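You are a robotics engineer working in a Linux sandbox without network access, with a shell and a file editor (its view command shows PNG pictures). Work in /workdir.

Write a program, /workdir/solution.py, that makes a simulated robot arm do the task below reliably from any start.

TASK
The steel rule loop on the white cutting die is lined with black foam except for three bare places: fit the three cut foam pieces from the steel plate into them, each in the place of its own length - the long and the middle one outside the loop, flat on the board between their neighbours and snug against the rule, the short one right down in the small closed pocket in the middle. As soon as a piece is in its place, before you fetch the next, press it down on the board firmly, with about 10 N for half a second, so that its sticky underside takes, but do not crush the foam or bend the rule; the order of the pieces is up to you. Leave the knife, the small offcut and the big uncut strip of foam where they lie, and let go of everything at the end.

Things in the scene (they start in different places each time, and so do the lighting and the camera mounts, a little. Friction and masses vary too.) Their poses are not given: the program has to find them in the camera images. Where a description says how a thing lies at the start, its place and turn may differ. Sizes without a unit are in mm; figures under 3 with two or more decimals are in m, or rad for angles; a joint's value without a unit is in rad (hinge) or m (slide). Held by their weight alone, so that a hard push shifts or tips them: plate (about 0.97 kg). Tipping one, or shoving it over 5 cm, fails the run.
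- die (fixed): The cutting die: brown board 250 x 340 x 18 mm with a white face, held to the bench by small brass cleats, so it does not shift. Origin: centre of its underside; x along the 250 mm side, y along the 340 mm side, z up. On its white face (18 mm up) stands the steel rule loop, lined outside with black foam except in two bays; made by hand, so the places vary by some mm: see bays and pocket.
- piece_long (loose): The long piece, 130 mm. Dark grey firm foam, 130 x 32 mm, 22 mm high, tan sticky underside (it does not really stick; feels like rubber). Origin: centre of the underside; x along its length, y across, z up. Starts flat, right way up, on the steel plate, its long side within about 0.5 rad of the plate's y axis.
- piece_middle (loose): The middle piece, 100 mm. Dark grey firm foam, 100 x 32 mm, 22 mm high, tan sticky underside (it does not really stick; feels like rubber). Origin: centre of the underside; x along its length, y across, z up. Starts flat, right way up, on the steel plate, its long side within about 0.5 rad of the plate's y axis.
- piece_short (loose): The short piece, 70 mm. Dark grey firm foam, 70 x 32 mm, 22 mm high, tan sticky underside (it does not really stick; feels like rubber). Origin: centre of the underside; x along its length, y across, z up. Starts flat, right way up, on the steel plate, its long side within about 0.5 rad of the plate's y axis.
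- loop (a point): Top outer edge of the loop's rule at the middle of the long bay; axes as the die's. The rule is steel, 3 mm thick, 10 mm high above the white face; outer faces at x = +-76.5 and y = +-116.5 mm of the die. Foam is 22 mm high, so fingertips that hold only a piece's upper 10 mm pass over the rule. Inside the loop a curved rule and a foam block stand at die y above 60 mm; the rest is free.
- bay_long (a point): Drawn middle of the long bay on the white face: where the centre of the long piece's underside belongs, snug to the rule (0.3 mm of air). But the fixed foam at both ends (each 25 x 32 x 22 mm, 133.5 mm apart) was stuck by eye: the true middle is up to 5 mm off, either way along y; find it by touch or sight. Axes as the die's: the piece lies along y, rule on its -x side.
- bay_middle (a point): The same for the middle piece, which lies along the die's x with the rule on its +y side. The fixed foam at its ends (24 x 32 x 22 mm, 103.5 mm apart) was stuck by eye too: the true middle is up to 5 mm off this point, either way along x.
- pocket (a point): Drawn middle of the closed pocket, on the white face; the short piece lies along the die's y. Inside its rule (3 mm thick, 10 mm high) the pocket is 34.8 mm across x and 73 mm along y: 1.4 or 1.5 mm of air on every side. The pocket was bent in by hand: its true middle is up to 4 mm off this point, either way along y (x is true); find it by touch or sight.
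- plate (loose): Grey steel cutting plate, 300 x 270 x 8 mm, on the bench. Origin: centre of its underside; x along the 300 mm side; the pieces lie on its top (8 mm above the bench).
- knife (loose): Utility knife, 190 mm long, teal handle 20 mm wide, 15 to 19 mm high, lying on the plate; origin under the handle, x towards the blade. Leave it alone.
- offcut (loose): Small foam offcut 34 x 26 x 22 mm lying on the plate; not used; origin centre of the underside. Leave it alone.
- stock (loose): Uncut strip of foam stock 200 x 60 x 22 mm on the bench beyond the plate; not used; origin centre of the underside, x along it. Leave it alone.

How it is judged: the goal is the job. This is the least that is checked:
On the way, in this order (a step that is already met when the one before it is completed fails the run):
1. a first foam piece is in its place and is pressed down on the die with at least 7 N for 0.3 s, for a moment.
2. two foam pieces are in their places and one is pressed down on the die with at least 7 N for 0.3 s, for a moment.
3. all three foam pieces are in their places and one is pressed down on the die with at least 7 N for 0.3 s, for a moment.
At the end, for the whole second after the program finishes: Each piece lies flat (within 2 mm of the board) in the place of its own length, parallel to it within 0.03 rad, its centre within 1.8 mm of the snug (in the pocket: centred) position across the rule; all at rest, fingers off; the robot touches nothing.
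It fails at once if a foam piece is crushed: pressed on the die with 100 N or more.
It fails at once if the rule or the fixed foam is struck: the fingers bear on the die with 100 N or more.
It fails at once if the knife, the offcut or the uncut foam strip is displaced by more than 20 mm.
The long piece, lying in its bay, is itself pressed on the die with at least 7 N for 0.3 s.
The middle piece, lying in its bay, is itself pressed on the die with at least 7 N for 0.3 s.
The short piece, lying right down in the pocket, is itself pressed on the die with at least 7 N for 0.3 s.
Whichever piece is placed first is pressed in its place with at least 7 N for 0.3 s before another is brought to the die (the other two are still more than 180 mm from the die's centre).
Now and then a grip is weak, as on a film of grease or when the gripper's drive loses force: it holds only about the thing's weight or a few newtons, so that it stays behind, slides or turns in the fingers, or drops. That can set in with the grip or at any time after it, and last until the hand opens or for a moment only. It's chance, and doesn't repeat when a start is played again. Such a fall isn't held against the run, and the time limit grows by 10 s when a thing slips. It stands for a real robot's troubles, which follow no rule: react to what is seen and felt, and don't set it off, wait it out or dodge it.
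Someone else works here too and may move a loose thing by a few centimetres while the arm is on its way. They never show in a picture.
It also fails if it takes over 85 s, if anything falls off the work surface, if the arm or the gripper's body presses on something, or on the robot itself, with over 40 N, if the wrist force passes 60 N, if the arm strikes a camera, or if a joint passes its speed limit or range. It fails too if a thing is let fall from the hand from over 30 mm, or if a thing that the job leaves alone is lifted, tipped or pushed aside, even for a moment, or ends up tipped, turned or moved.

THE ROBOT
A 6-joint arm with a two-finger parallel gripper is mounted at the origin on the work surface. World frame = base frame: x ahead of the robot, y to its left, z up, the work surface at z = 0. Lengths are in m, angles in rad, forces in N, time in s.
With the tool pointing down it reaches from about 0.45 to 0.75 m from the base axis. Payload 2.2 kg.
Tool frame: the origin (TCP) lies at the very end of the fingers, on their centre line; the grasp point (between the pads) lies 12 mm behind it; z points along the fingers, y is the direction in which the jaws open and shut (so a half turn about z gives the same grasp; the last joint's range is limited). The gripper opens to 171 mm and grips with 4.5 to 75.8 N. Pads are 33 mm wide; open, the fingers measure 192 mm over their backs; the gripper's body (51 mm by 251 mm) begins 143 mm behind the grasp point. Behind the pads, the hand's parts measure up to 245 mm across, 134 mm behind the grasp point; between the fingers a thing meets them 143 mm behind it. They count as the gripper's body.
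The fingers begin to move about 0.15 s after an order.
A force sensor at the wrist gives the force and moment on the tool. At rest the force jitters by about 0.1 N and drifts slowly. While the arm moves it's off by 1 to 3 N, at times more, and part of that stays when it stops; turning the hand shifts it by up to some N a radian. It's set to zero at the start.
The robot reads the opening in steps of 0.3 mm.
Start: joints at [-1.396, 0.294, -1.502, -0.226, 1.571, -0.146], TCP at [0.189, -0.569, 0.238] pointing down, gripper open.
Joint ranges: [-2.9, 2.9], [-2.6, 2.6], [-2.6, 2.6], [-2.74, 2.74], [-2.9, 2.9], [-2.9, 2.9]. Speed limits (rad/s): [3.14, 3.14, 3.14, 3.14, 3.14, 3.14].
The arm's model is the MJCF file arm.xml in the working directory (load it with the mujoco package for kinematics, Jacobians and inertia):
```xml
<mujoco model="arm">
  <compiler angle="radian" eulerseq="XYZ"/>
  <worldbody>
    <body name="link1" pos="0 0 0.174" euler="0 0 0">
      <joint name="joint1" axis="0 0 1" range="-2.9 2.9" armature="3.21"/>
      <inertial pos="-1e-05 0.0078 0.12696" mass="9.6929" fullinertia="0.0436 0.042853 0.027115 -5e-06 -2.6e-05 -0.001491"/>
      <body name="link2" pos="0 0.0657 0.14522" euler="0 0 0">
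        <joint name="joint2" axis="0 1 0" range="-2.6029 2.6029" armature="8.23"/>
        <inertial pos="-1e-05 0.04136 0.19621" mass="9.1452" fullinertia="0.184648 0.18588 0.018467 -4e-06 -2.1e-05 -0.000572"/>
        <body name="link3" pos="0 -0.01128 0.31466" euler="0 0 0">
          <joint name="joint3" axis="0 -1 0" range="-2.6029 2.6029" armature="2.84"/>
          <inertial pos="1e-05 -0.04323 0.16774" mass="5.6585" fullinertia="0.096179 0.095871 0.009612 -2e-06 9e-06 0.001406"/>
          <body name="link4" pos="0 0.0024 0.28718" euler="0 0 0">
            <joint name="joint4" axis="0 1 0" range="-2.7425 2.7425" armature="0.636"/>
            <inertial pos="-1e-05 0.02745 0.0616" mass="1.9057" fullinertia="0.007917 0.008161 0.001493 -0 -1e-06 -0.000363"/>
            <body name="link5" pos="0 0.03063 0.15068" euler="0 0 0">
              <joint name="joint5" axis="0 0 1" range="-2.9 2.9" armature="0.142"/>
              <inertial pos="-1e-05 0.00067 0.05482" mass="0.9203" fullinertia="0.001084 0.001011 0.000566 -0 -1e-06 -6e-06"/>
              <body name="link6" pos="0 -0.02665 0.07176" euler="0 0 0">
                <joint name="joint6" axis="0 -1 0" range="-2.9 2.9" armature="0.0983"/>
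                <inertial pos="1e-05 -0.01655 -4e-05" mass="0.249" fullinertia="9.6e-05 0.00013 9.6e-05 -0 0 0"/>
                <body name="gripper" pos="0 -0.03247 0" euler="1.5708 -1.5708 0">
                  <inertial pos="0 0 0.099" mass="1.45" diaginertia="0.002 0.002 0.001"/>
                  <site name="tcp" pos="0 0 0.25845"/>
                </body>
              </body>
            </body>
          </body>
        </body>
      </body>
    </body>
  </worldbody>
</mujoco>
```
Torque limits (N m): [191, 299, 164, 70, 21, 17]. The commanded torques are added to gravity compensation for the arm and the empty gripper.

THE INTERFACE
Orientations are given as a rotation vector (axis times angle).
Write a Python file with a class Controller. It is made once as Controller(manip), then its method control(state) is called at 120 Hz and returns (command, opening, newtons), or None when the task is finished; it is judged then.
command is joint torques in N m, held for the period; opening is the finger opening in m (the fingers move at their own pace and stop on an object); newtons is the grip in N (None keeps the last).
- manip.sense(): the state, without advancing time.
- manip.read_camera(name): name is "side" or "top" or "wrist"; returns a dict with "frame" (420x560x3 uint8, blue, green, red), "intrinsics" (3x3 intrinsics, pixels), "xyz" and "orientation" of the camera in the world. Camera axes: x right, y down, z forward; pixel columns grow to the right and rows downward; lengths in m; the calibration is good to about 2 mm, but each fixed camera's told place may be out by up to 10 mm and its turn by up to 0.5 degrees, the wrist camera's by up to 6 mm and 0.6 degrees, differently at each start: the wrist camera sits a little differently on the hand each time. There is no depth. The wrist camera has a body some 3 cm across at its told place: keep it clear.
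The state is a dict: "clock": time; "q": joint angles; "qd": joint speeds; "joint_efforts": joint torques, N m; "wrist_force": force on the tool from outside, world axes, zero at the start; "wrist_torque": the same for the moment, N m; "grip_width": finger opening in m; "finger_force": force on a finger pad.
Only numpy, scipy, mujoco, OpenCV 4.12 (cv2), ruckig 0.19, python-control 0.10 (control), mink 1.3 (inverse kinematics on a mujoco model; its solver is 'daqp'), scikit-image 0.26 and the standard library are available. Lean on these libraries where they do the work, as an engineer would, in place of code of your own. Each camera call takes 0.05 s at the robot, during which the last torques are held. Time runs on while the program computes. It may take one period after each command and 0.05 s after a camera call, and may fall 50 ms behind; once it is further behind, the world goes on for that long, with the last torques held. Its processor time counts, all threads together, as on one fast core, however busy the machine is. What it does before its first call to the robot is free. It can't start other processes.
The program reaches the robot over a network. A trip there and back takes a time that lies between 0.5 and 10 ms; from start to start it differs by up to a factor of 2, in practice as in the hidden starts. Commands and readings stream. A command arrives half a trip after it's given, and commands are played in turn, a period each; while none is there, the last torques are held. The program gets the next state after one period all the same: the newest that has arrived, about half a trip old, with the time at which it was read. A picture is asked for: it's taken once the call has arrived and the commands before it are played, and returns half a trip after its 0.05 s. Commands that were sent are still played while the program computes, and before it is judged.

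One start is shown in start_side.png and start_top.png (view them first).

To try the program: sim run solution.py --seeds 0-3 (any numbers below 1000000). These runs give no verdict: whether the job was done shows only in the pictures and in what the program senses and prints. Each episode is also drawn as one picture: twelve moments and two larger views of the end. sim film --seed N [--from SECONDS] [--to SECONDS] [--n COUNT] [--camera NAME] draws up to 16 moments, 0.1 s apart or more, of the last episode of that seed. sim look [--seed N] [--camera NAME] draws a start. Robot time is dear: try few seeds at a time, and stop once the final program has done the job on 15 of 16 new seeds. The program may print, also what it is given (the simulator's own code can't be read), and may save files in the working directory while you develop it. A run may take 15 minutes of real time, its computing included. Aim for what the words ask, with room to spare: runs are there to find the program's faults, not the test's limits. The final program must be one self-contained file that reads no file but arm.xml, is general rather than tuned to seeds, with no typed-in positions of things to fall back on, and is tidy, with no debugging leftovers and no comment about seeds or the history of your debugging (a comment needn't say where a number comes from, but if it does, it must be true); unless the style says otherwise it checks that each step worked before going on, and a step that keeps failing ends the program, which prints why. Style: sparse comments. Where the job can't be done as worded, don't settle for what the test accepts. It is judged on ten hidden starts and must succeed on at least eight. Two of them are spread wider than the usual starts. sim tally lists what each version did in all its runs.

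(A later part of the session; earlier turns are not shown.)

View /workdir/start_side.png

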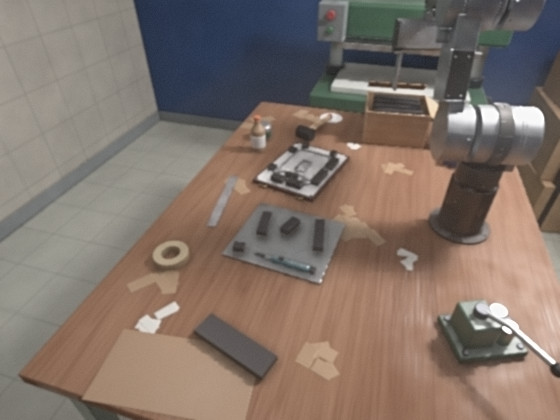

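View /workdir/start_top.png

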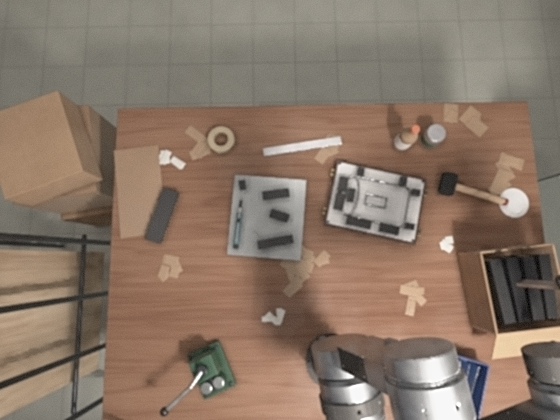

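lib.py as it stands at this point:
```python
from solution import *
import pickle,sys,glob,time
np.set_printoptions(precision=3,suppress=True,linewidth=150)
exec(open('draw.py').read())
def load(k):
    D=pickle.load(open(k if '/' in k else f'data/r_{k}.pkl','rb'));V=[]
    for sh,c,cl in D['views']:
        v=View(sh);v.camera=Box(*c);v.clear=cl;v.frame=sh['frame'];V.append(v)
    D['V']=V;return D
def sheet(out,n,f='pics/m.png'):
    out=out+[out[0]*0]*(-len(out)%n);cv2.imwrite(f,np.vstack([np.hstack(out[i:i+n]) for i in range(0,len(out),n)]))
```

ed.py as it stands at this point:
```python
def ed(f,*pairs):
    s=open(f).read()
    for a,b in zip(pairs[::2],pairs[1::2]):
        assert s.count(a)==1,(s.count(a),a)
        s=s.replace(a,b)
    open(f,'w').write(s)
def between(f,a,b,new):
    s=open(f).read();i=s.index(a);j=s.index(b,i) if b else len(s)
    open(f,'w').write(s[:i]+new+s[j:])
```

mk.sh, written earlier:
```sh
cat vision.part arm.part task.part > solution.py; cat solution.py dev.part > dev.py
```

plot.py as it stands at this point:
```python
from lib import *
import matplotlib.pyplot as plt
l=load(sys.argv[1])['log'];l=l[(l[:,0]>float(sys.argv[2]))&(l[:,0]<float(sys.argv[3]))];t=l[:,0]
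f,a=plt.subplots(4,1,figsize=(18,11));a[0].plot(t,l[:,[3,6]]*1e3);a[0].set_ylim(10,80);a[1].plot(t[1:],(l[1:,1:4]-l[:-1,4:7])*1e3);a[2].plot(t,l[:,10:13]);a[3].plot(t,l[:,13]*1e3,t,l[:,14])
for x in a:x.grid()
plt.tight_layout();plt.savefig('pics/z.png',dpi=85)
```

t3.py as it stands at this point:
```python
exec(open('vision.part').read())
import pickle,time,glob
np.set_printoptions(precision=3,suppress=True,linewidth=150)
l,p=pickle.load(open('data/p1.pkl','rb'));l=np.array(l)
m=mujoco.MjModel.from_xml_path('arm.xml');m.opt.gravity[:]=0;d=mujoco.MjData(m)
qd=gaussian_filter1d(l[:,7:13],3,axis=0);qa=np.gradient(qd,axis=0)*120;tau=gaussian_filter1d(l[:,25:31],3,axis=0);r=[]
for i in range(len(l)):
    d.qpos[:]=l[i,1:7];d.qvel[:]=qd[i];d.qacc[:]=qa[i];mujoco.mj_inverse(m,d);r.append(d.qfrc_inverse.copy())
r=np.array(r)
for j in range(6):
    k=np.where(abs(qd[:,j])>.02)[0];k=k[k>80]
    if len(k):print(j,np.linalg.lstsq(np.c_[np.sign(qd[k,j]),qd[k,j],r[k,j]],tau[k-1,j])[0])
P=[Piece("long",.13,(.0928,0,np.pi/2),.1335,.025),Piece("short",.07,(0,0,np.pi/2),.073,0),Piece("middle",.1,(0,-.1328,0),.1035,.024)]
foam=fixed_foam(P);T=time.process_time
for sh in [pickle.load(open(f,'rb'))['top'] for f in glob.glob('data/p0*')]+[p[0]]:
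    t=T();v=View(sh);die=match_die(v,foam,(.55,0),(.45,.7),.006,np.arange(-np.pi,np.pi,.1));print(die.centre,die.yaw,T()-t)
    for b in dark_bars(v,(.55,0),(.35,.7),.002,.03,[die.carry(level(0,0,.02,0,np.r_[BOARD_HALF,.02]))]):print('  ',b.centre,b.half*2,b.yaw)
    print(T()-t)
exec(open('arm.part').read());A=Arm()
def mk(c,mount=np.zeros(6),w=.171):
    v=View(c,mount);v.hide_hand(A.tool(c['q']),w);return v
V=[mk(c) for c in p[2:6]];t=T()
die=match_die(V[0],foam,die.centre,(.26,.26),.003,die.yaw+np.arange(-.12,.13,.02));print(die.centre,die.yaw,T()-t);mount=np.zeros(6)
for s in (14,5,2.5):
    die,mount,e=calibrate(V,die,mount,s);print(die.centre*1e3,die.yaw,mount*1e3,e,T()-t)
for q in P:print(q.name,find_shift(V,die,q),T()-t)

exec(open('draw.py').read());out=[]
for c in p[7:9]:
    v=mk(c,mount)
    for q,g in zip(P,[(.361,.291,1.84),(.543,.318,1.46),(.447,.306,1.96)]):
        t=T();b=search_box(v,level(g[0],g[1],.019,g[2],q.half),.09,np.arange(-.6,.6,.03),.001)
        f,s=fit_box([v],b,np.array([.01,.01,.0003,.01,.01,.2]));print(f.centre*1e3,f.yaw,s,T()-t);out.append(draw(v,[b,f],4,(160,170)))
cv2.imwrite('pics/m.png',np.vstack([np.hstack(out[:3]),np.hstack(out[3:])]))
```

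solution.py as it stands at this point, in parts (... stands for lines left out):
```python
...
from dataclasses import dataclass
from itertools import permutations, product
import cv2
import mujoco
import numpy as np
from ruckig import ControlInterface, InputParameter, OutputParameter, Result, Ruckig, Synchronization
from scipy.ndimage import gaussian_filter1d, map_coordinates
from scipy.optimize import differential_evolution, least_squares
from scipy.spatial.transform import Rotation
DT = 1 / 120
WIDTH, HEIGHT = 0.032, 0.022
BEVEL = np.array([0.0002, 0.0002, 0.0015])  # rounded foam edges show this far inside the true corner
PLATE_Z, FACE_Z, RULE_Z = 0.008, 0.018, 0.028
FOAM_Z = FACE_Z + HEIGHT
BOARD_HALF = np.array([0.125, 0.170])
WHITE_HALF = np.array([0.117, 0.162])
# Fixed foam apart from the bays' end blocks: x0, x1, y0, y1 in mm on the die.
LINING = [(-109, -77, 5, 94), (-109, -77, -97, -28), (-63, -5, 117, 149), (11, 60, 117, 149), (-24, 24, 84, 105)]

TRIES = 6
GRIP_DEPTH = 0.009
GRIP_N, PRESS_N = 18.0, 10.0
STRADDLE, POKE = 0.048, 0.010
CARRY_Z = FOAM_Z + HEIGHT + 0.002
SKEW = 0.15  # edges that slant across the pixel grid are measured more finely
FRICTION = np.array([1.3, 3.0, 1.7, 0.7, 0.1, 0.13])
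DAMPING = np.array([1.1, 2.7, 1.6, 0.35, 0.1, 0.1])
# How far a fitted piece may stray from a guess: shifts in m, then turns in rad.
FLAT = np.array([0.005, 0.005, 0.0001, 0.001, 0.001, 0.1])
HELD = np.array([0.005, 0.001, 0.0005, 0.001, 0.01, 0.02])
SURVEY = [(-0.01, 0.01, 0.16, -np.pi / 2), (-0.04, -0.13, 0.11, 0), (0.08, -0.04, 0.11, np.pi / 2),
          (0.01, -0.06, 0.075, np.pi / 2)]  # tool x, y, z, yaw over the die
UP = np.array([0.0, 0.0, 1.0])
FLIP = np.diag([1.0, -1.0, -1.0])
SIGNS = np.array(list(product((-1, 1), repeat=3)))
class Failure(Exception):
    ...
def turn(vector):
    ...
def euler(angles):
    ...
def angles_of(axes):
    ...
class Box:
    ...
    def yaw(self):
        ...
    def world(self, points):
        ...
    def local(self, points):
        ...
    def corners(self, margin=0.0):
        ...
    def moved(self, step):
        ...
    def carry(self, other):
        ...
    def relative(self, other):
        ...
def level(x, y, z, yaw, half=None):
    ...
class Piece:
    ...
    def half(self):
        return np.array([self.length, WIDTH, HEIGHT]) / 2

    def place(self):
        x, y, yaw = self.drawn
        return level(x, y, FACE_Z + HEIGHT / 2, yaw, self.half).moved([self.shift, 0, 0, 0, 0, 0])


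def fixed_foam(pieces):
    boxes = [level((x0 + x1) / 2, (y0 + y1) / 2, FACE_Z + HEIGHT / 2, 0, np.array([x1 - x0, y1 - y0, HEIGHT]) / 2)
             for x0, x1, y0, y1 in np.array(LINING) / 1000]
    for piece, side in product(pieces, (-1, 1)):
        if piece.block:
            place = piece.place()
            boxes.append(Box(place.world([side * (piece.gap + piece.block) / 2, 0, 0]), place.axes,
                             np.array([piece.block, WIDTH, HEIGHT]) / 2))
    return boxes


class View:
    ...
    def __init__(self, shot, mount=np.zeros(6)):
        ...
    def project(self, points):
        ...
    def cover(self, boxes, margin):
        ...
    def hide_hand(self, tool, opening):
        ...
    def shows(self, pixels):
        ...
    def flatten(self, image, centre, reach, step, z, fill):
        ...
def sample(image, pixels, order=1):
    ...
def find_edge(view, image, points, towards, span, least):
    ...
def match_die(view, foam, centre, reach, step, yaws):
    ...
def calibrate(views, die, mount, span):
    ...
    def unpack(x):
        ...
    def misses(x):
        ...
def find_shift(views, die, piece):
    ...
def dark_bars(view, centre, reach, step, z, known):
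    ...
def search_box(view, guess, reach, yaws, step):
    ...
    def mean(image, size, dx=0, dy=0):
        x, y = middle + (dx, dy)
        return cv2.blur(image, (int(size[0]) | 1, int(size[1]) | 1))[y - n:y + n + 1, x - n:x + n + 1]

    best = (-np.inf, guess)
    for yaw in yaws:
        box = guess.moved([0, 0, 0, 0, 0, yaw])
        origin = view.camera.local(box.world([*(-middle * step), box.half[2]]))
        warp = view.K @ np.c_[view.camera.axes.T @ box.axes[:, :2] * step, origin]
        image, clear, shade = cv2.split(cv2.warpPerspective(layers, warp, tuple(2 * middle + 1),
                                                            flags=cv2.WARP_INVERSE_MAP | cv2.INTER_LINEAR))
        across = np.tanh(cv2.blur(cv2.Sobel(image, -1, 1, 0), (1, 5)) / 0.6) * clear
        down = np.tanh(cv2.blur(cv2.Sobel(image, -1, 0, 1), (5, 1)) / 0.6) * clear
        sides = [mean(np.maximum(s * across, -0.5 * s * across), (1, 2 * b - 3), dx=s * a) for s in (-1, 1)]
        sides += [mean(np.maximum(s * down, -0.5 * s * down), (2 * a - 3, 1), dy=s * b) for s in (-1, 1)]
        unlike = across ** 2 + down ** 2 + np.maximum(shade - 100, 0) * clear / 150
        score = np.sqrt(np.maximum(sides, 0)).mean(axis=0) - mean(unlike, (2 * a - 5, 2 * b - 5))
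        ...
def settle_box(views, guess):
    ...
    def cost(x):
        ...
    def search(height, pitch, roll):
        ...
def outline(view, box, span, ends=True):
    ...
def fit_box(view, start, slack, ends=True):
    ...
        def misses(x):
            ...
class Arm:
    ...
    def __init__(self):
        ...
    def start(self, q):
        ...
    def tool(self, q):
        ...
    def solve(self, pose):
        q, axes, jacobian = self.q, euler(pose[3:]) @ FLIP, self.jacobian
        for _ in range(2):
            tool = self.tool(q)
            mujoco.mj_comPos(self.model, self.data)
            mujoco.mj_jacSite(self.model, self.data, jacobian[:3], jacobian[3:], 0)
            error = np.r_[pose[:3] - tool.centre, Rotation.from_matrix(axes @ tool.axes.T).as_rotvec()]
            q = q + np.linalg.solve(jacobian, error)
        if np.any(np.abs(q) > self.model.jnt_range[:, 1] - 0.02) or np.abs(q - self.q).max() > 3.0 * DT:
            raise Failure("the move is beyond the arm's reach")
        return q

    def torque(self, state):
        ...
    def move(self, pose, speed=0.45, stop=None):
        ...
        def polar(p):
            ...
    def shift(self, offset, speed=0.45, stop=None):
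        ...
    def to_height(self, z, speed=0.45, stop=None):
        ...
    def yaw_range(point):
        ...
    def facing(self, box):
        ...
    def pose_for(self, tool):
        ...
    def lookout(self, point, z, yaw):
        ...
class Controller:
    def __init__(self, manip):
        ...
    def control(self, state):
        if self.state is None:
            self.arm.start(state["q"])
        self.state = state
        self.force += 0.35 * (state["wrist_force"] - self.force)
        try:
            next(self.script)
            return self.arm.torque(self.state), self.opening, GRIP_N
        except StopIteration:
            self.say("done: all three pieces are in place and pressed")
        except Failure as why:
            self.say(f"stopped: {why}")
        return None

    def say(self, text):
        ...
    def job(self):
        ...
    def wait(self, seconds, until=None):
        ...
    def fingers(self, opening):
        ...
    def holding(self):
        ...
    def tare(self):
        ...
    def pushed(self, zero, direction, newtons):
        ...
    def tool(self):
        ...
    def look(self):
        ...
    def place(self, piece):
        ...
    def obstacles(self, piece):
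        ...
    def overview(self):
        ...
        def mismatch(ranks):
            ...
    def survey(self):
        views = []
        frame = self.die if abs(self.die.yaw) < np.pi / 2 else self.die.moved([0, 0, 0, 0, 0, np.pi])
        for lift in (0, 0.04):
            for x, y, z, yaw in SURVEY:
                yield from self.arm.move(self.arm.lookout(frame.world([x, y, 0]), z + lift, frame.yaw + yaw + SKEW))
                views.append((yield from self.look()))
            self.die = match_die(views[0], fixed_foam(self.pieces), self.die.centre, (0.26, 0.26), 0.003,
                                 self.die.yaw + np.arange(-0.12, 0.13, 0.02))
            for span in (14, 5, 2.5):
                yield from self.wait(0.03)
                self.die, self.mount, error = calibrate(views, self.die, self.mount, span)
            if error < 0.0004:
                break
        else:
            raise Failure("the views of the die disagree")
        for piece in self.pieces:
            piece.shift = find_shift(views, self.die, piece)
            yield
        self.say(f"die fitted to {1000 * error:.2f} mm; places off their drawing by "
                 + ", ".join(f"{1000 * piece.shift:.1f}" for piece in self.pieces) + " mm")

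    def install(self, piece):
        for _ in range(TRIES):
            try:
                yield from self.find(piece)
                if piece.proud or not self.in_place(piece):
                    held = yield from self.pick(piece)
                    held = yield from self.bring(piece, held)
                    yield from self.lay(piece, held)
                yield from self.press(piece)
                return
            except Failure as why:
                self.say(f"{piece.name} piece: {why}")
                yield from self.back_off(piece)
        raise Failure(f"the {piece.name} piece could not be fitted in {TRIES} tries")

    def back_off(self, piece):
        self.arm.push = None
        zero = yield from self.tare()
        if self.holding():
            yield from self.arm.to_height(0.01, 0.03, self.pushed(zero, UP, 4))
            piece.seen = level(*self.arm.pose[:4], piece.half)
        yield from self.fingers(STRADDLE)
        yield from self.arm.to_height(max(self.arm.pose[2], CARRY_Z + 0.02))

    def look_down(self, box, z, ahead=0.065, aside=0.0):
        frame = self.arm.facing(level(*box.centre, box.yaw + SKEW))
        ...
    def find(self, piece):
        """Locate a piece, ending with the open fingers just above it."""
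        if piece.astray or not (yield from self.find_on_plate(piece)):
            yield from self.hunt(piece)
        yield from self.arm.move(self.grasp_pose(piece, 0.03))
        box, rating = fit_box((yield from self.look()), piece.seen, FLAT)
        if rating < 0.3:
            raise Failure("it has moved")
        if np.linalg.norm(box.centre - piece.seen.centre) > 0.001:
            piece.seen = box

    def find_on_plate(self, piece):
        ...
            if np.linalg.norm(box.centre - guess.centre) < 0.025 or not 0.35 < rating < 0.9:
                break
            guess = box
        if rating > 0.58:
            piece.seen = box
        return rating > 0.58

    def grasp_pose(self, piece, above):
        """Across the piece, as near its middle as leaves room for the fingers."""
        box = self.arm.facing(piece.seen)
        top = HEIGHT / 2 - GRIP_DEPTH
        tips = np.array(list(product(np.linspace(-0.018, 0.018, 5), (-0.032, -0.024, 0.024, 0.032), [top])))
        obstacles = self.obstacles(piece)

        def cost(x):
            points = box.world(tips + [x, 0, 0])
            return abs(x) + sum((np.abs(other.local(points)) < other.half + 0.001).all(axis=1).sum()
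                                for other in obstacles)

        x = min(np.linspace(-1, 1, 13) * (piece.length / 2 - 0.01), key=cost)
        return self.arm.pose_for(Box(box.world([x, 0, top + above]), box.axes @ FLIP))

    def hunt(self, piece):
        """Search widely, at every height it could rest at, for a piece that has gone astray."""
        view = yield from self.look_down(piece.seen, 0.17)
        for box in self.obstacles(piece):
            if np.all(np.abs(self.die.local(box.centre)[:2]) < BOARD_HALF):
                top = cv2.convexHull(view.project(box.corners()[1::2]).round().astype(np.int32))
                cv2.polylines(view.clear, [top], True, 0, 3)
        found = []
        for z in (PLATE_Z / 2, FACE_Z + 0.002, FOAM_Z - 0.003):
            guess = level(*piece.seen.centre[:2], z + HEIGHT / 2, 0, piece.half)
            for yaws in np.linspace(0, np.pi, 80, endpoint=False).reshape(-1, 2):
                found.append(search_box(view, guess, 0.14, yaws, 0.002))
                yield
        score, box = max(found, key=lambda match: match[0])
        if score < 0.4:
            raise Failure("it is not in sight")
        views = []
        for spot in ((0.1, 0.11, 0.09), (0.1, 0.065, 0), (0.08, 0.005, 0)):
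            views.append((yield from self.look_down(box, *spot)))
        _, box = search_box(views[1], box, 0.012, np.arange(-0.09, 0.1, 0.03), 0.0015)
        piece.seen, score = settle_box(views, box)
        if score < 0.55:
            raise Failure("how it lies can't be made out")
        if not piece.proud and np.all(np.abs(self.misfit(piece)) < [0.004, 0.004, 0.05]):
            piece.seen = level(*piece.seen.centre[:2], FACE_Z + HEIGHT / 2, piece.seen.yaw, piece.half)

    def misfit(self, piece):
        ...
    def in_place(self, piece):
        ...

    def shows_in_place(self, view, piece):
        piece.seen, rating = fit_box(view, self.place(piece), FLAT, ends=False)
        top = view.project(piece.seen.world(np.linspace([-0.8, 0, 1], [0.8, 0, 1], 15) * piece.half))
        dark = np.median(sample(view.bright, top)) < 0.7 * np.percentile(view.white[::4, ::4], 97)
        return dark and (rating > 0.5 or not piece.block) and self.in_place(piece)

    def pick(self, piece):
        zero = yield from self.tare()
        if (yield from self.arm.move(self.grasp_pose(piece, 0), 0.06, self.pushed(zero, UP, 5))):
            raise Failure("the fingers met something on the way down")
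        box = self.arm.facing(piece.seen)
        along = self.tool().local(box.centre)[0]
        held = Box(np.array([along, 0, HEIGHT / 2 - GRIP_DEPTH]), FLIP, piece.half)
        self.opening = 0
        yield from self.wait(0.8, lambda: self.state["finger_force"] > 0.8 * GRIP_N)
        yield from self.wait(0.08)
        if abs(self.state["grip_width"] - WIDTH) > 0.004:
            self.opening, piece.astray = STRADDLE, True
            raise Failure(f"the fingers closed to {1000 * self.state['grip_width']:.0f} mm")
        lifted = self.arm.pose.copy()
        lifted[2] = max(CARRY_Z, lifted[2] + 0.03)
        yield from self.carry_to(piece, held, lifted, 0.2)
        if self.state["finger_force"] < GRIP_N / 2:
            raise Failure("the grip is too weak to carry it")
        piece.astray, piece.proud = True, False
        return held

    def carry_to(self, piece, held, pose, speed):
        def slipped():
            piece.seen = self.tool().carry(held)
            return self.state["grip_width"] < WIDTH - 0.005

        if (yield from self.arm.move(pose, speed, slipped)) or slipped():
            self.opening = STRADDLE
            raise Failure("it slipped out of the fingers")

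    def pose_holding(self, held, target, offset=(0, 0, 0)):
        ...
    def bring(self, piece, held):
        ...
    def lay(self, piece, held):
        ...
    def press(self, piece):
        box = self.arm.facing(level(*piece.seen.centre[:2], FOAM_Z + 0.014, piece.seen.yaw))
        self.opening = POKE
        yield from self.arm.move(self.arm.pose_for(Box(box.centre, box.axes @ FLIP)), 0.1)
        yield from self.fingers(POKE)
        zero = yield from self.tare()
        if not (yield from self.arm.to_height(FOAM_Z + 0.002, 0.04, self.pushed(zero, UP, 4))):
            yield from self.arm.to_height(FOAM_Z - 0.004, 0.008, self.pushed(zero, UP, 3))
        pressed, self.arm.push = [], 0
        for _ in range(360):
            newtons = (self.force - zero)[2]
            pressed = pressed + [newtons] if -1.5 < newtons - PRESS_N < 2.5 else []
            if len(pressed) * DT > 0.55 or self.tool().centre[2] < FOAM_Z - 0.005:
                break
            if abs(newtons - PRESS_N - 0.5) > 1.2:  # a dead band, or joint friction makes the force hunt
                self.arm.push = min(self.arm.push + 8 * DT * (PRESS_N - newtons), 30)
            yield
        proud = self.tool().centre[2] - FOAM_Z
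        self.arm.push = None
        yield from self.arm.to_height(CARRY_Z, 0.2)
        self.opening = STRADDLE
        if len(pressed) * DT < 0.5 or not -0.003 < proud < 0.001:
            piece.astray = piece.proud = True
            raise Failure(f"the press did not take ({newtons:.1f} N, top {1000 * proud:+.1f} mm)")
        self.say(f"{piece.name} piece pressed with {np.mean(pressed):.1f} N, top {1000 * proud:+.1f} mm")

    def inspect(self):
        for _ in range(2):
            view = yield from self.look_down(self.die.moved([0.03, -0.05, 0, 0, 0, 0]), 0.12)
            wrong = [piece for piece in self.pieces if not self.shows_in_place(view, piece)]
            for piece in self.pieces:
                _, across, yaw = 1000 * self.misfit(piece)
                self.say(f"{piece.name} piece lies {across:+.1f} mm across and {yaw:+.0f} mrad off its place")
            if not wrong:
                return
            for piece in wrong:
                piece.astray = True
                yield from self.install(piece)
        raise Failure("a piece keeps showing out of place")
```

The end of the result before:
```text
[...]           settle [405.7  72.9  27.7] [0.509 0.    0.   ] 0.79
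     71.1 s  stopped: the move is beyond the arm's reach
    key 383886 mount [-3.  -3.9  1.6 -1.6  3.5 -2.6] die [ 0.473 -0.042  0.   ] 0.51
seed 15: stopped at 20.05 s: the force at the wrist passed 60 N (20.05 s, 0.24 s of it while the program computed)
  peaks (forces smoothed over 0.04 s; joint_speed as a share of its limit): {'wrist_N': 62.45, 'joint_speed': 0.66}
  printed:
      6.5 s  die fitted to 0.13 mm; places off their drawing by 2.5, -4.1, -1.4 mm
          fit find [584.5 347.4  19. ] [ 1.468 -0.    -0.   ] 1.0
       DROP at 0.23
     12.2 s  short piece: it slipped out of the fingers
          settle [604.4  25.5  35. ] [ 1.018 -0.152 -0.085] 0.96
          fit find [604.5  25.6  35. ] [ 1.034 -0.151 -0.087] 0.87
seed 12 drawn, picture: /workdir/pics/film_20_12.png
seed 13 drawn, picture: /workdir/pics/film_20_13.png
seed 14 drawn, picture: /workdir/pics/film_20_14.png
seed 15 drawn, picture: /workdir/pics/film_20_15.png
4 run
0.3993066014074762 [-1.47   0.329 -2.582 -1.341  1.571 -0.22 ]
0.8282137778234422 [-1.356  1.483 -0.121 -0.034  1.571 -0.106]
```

```bash
cd /workdir; for a in "12 19.6 21.26" "13 70.2 71.95" "15 18.4 20.05" "14 41.6 43.2"; do set -- $a; sim film --seed $1 --from $2 --to $3 --n 4 --camera wrist; done > o2.txt; cat o2.txt; python - <<'E'
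from lib import *
import re
ims=[cv2.imread(f) for f in re.findall(r'/workdir\S+png',open('o2.txt').read())];print([i.shape for i in ims]);sheet(ims,1 if ims[0].shape[0]<500 else 2)
D=load('383886');out=[]
for w,n,a,b,r in D['rec']:
    if w=='settle':
        for i in [n[0]-1]+n:
            v=D['V'][i];im=v.frame.copy()
            for bb,c in((a,(255,0,0)),(b,(0,0,255))):cv2.polylines(im,[v.project(Box(*bb).corners()[[1,3,7,5]]).round().astype('i4')],True,c)
            out.append(im[:320,40:520])
sheet(out[4:20],4,'pics/z.png')
E
```

View /workdir/pics/m.png

View /workdir/pics/z.png

```text
picture: /workdir/pics/part_0_12.png
picture: /workdir/pics/part_1_13.png
picture: /workdir/pics/part_2_15.png
picture: /workdir/pics/part_3_14.png
[(900, 1200, 3), (900, 1200, 3), (900, 1200, 3), (900, 1200, 3)]
```

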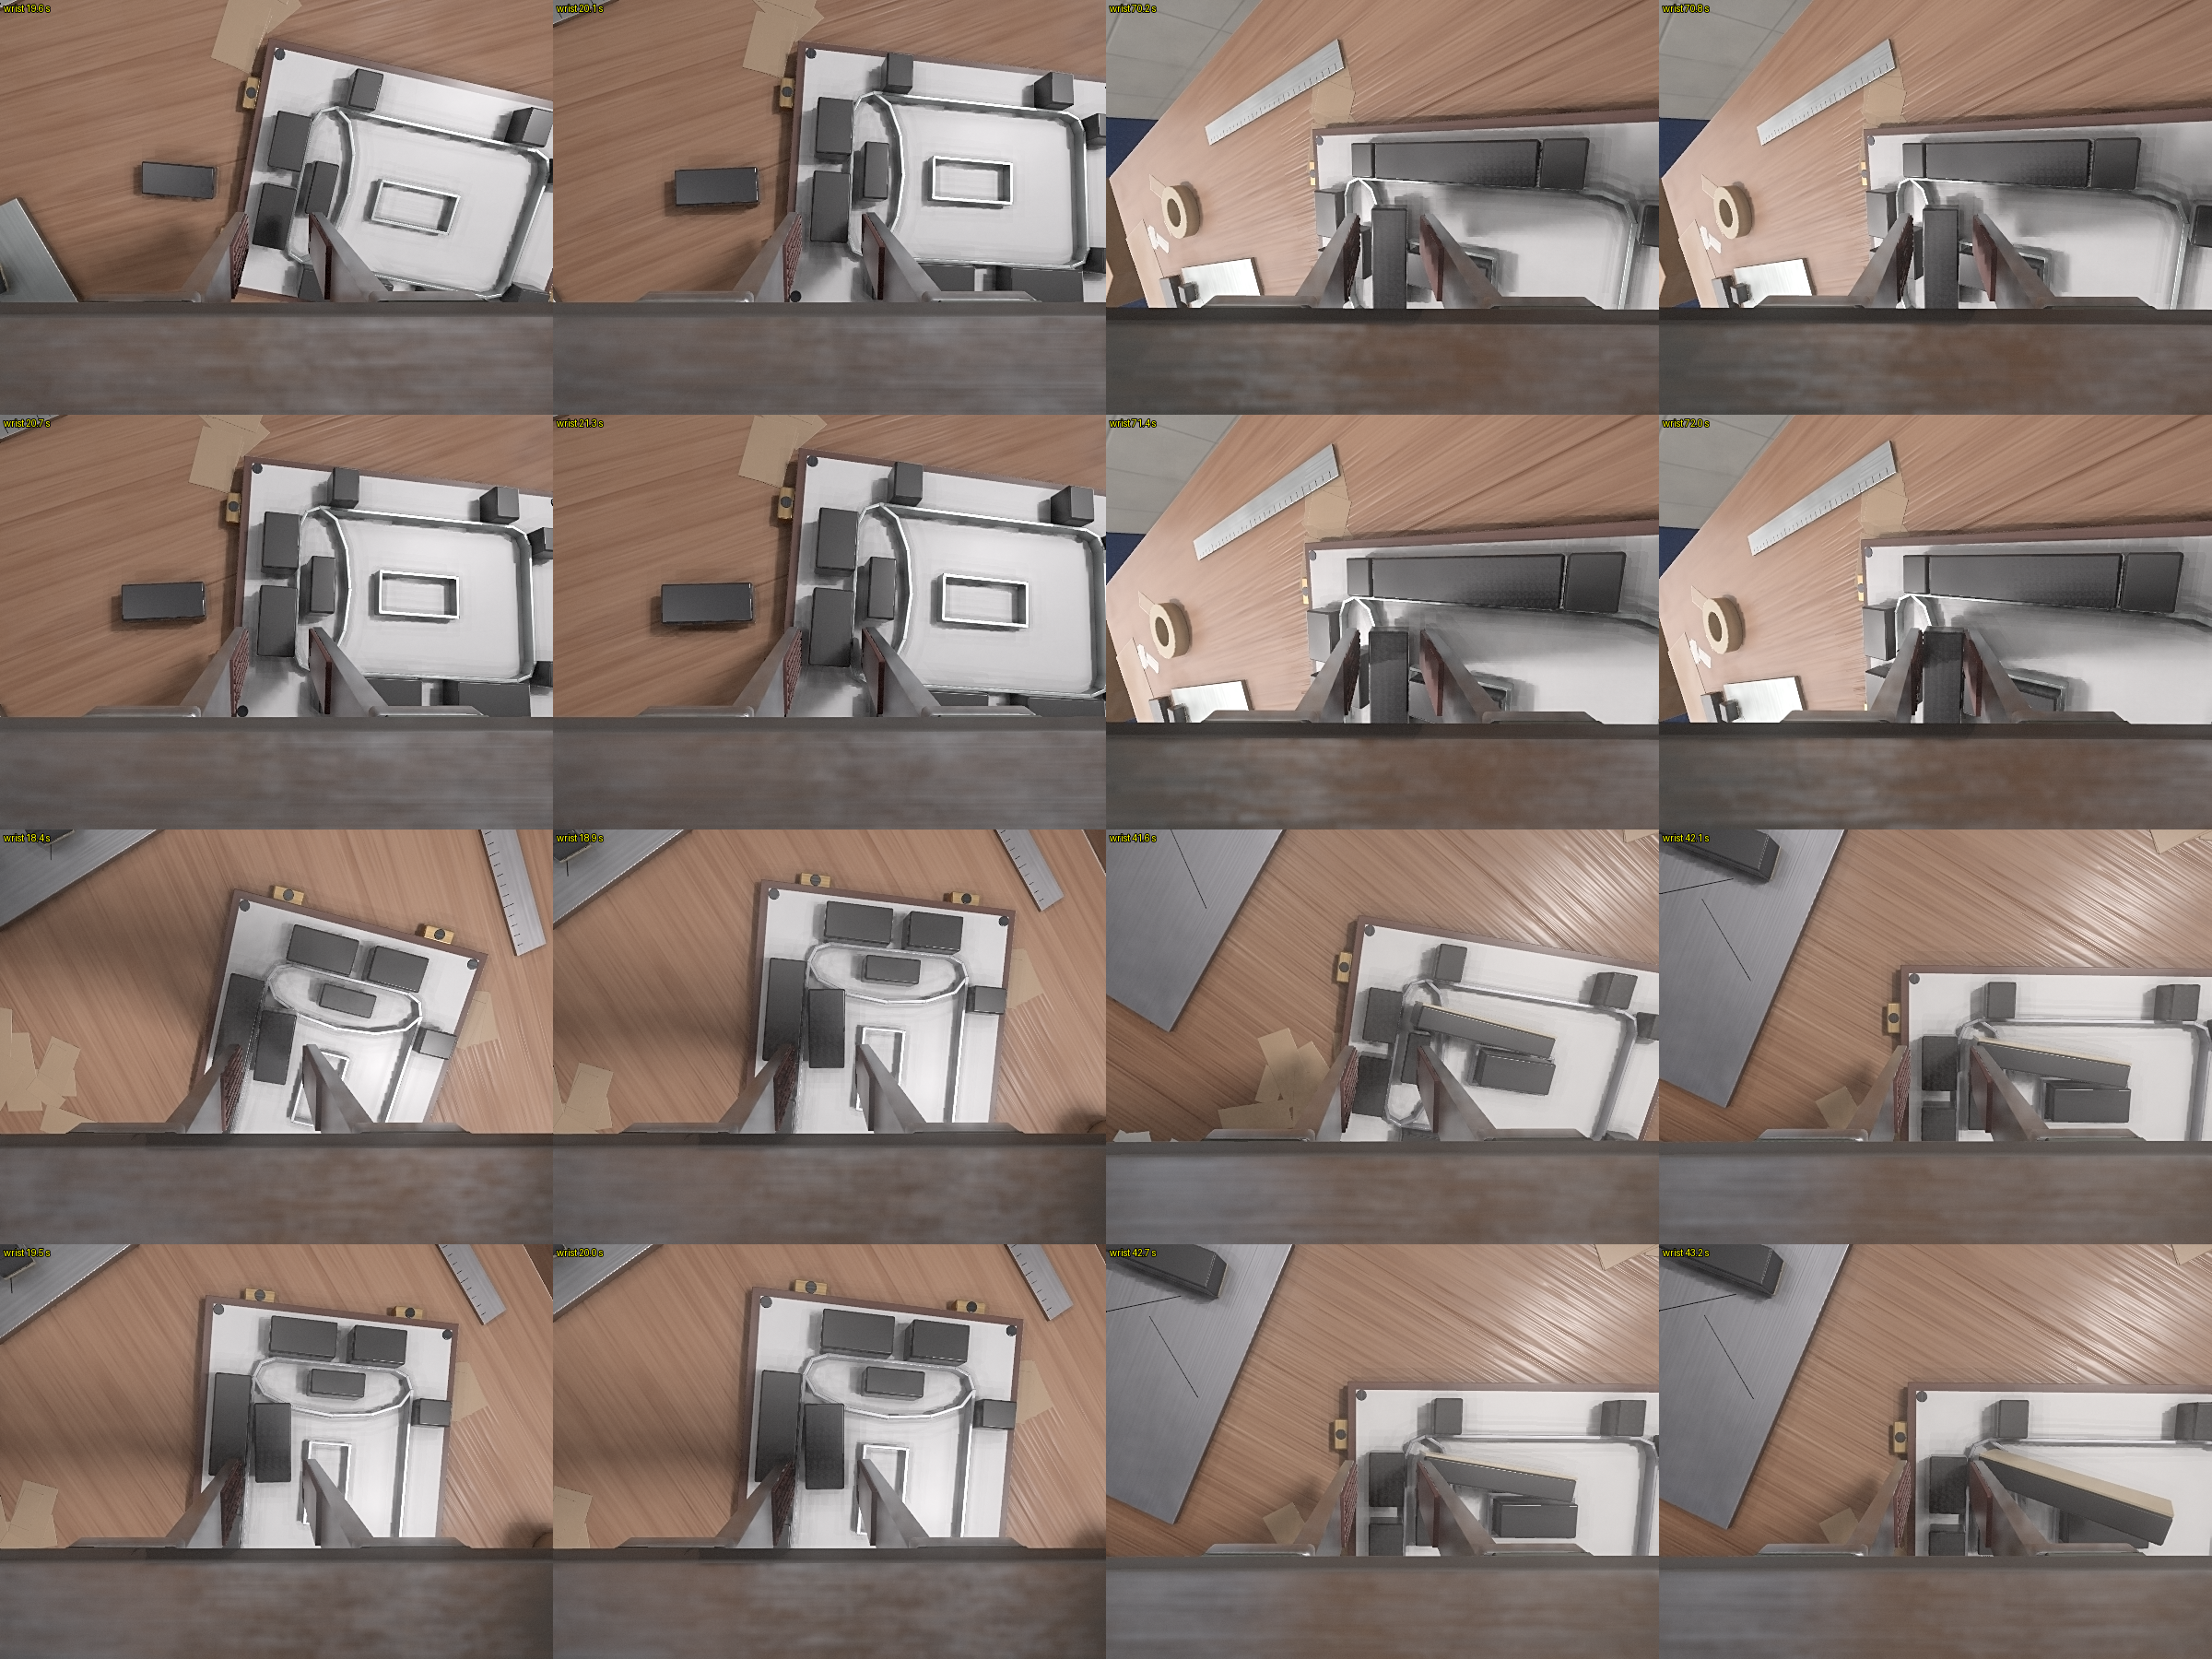

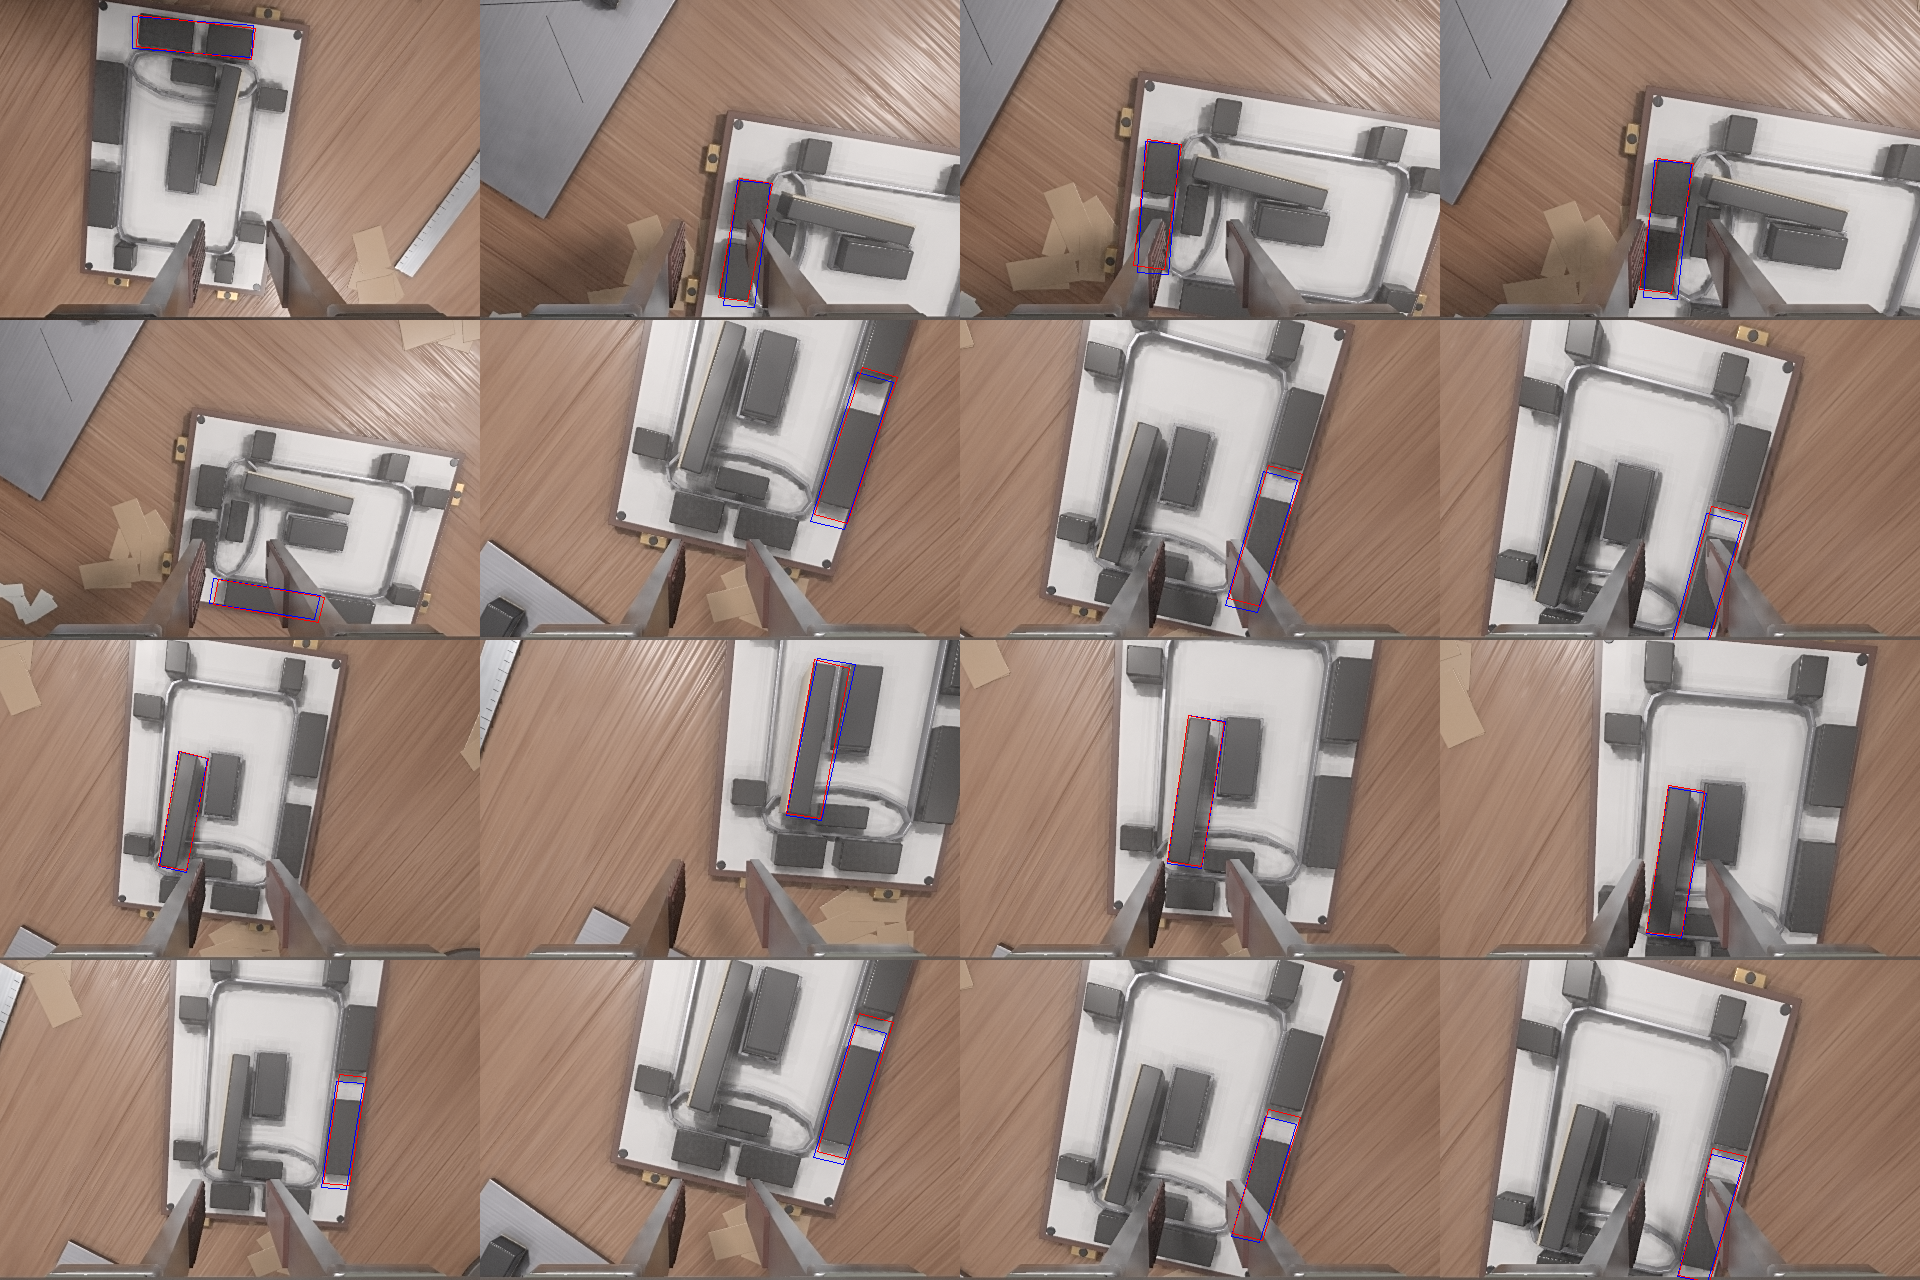

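```bash
cd /workdir; python - <<'E'
from ed import *
ed('vision.part',
'''(-24, 24, 84, 105)]
''','''(-24, 24, 84, 105)]
# The loop, the curved rule and the pocket, likewise.
RULES = [(-77, -73, -117, 117), (73, 77, -117, 117), (-77, 77, -117, -113), (-77, 77, 113, 117),
         (-40, 40, 65, 74), (-73, -40, 70, 92), (40, 73, 70, 92), (-21, 21, -43, 43)]
''',
'''def fixed_foam(pieces):
    boxes = [level((x0 + x1) / 2, (y0 + y1) / 2, FACE_Z + HEIGHT / 2, 0, np.array([x1 - x0, y1 - y0, HEIGHT]) / 2)
             for x0, x1, y0, y1 in np.array(LINING) / 1000]
''','''def on_face(outlines, height):
    return [level((x0 + x1) / 2, (y0 + y1) / 2, FACE_Z + height / 2, 0, np.array([x1 - x0, y1 - y0, height]) / 2)
            for x0, x1, y0, y1 in np.array(outlines) / 1000]


def fixed_foam(pieces):
    boxes = on_face(LINING, HEIGHT)
''','* clear / 150\n','* clear / 150 + 0.3 * (1 - clear)\n',
'''def turn(''','''class Hopeless(Exception):
    """Trying again would not help."""


def turn(''','STRADDLE, POKE','NEAREST = 0.405  # closer to the base than this the hand has to lean\nSTRADDLE, POKE')
ed('arm.part','raise Failure("the move','raise Hopeless("the move')
between('task.part','    def grasp_pose','        views = []\n        for spot','''    def plan_grasp(self, piece):
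        """The tool's pose across the piece, as deep and central as leaves room for the fingers, and their opening."""
        box = self.arm.facing(piece.seen)
        board = level(0, 0, 0, 0, np.r_[BOARD_HALF, FACE_Z])
        obstacles = self.obstacles(piece) + [self.die.carry(part) for part in [board] + on_face(RULES, RULE_Z - FACE_Z)]
        obstacles = [other for other in obstacles if np.all(np.abs(other.local(box.centre)) < other.half + 0.09)]

        def cost(choice):
            x, depth, opening = choice
            sweep = np.linspace(WIDTH / 2, opening / 2 + 0.0105, 5)
            grid = np.meshgrid(x + np.linspace(-0.0165, 0.0165, 7), np.r_[sweep, -sweep], np.array([0, 0.015]) - depth)
            points = box.world(np.reshape(grid, (3, -1)).T + UP * HEIGHT / 2)
            overlap = max([0] + [(other.half + 0.002 - np.abs(other.local(points))).min(axis=1).max()
                                 for other in obstacles])
            return 40 * overlap + abs(x) - 5 * depth - opening

        x, depth, opening = min(product(np.linspace(-1, 1, 11) * (piece.length / 2 - 0.008),
                                        (GRIP_DEPTH, 0.005), (STRADDLE, 0.039)), key=cost)
        point = box.world([x, 0, HEIGHT / 2 - depth])
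        radius = np.hypot(*point[:2])
        lean = turn(np.cross(UP, point) / radius * max(0, NEAREST - radius) / 0.27)
        return Box(point, lean @ box.axes @ FLIP), opening, Box(np.array([-x, 0, HEIGHT / 2 - depth]), FLIP, piece.half)

    def approach(self, tool, distance, speed, stop=None):
        return self.arm.move(self.arm.pose_for(tool.moved([0, 0, -distance, 0, 0, 0])), speed, stop)

    def scan(self, view, piece, reach):
        view.clear &= 1 - view.cover(self.obstacles(piece), 0.002)
        found = []
        for z in (PLATE_Z / 2, FACE_Z + 0.002, FOAM_Z - 0.003):
            guess = level(*piece.seen.centre[:2], z + HEIGHT / 2, 0, piece.half)
            for yaw in np.linspace(0, np.pi, 80, endpoint=False):
                found.append(search_box(view, guess, reach, [yaw], 0.002))
                if len(found) % 3 == 0:
                    yield
        return max(found, key=lambda match: match[0])

    def hunt(self, piece):
        """Search widely, at every height it could rest at, for a piece that has gone astray."""
        for z, reach in ((0.17, 0.14), (0.3, 0.25)):
            view = yield from self.look_down(piece.seen, z)
            score, box = yield from self.scan(view, piece, reach)
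            if score > 0.4:
                break
        else:
            raise Hopeless(f"the {piece.name} piece is not to be seen lying right way up")
''')
between('task.part','    def pick','        lifted =','''    def pick(self, piece):
        tool, opening, held = self.plan_grasp(piece)
        yield from self.fingers(opening)
        zero = yield from self.tare()

        def blocked():
            return np.linalg.norm(self.force - zero) > 6

        if ((yield from self.approach(tool, 0.012, 0.03 if piece.astray else 0.1, blocked))
                or (yield from self.approach(tool, 0, 0.02 if piece.astray else 0.03, blocked))):
            raise Failure("the fingers met something on the way down")
        while piece.astray and self.opening > WIDTH - 0.004:
            if np.linalg.norm(self.force - zero) > 15:
                raise Failure("a finger met something as it closed")
            self.opening -= 0.025 * DT
            yield
        self.opening = 0
        yield from self.wait(0.8, lambda: self.state["finger_force"] > 0.8 * GRIP_N)
        yield from self.wait(0.08)
        width = self.state["grip_width"]
        if abs(width - WIDTH) > 0.004:
            yield from self.fingers(opening)
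            piece.astray = True
            raise Failure("it lies on its side" if abs(width - HEIGHT) < 0.003
                          else f"the fingers closed to {1000 * width:.0f} mm")
''')
ed('task.part','yield from self.arm.move(self.grasp_pose(piece, 0.03))','yield from self.approach(self.plan_grasp(piece)[0], 0.04 if piece.astray else 0.028, 0.4)',
'''            yield from self.hunt(piece)
''','''            piece.astray = True
            yield from self.hunt(piece)
''',
'''        except Failure as why:
            self.say(f"stopped''','''        except (Failure, Hopeless) as why:
            self.say(f"stopped''',
'piece.seen, score = settle_box','box, score = settle_box','''be made out")
''','''be made out")
        piece.seen = box
''','to_height(0.01, 0.03,','to_height(0.01, 0.025,','FOAM_Z + 0.002, 0.04,','FOAM_Z + 0.0015, 0.025,',
'''            piece.seen = level(*self.arm.pose[:4], piece.half)
        yield from self.fingers(STRADDLE)
        yield from self.arm.to_height(max(self.arm.pose[2], CARRY_Z + 0.02))
''','''            piece.seen = level(*self.arm.pose[:4], piece.half)
        self.opening = max(self.opening, WIDTH + 0.007)
        yield from self.wait(0.5, lambda: self.state["grip_width"] > WIDTH + 0.005)
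        yield from self.arm.to_height(max(self.arm.pose[2], CARRY_Z + 0.02))
        self.opening = STRADDLE
''',
'''across the piece, as deep and central as leaves room for the fingers, and their opening."""''','''and opening, and the piece's pose in it: as deep and central as there is room for."""''',
'''            for yaw in np.linspace(0, np.pi, 80, endpoint=False):
                found.append(search_box(view, guess, reach, [yaw], 0.002))
                if len(found) % 3 == 0:
                    yield
''','''            for yaws in np.linspace(0, np.pi, 81, endpoint=False).reshape(-1, 3):
                found.append(search_box(view, guess, reach, yaws, 0.002))
                yield
''')
ed('dev.part','    def control(s,st):','''    def scan(s,*a):
        r=yield from super().scan(*a); print('      scan',round(r[0],2),(r[1].centre*1e3).round()); return r
    def control(s,st):''')
E
sh mk.sh; cat > t10.py <<'E'
from lib import *
def run(g):
    try:
        while 1:next(g)
    except StopIteration as e:return e.value
for k in '383886 355137 372525 351905 359093'.split():
    D=load(k);C=Controller(None);C.die=Box(*D['die']);C.arm.start([-.2, 0.294, -1.502, -0.226, 1.571, -0.146])
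    for p,s in zip(C.pieces,D['shift']):p.shift=s
    for w,n,a,b,r in D['rec']:
        if w=='settle':
            i=[abs(b[2][0]-p.half[0])<1e-6 for p in C.pieces].index(True);p=C.pieces[i]
            for j,q in enumerate(C.pieces):q.seen=C.place(q) if j<i else level(.4,.5,0,0,q.half)
            v=D['V'][n[0]-1];p.seen=level(*v.camera.centre,0,p.half);s,bx=run(C.scan(v,p,.14));p.seen=Box(*b);t=time.process_time();g=C.plan_grasp(p)
            print(k,p.name,round(s,2),bx.centre,b[0],g[1],g[2].centre,round(time.process_time()-t,3),end=' ')
            v.clear&=1-v.cover([bx],.004);print('second',round(run(C.scan(v,p,.14))[0],2))
E
python t10.py
```

```text
383886 short 0.75 [0.494 0.125 0.031] [0.495 0.126 0.028] 0.048 [-0.     0.     0.002] 0.011 second 0.3
383886 long 0.51 [0.483 0.008 0.048] [0.407 0.074 0.025] 0.048 [-0.046  0.     0.002] 0.014 second 0.23
383886 long 0.45 [0.493 0.004 0.031] [ 0.377 -0.047  0.045] 0.048 [-0.     0.     0.002] 0.014 second 0.21
383886 long 0.55 [0.49  0.006 0.048] [0.493 0.006 0.043] 0.048 [-0.     0.     0.006] 0.014 second 0.19
383886 long 0.5 [0.488 0.004 0.048] [ 0.37  -0.05   0.025] 0.048 [-0.     0.     0.002] 0.012 second 0.22
383886 long 0.49 [0.487 0.002 0.048] [0.406 0.073 0.028] 0.048 [-0.046  0.     0.002] 0.014 second 0.19
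355137 short 0.97 [ 0.62  -0.068  0.015] [ 0.619 -0.07   0.028] 0.048 [-0.     0.     0.002] 0.012 second 0.32
355137 long 0.93 [0.442 0.282 0.015] [0.442 0.282 0.017] 0.048 [-0.     0.     0.002] 0.005 second 0.43
355137 middle 0.95 [0.528 0.143 0.015] [0.527 0.144 0.01 ] 0.048 [-0.     0.     0.002] 0.005 second 0.24
372525 short 0.87 [ 0.553 -0.26   0.015] [ 0.553 -0.259  0.029] 0.048 [-0.     0.     0.002] 0.012 second 0.18
372525 long 0.73 [ 0.641 -0.028  0.015] [ 0.639 -0.027  0.01 ] 0.048 [-0.     0.     0.002] 0.006 second 0.13
372525 middle 0.85 [ 0.652 -0.078  0.031] [ 0.654 -0.072  0.019] 0.048 [-0.     0.     0.002] 0.01 second 0.36
351905 short 0.88 [ 0.534 -0.07   0.031] [ 0.531 -0.069  0.032] 0.048 [-0.     0.     0.002] 0.015 second 0.36
351905 long 0.88 [ 0.576 -0.099  0.031] [ 0.576 -0.098  0.028] 0.048 [-0.     0.     0.002] 0.013 second 0.28
351905 middle 0.95 [ 0.491 -0.158  0.031] [ 0.491 -0.156  0.028] 0.048 [-0.     0.     0.002] 0.014 second 0.34
359093 short 0.87 [ 0.59  -0.122  0.048] [ 0.59  -0.121  0.032] 0.048 [-0.     0.     0.002] 0.014 second 0.3
```

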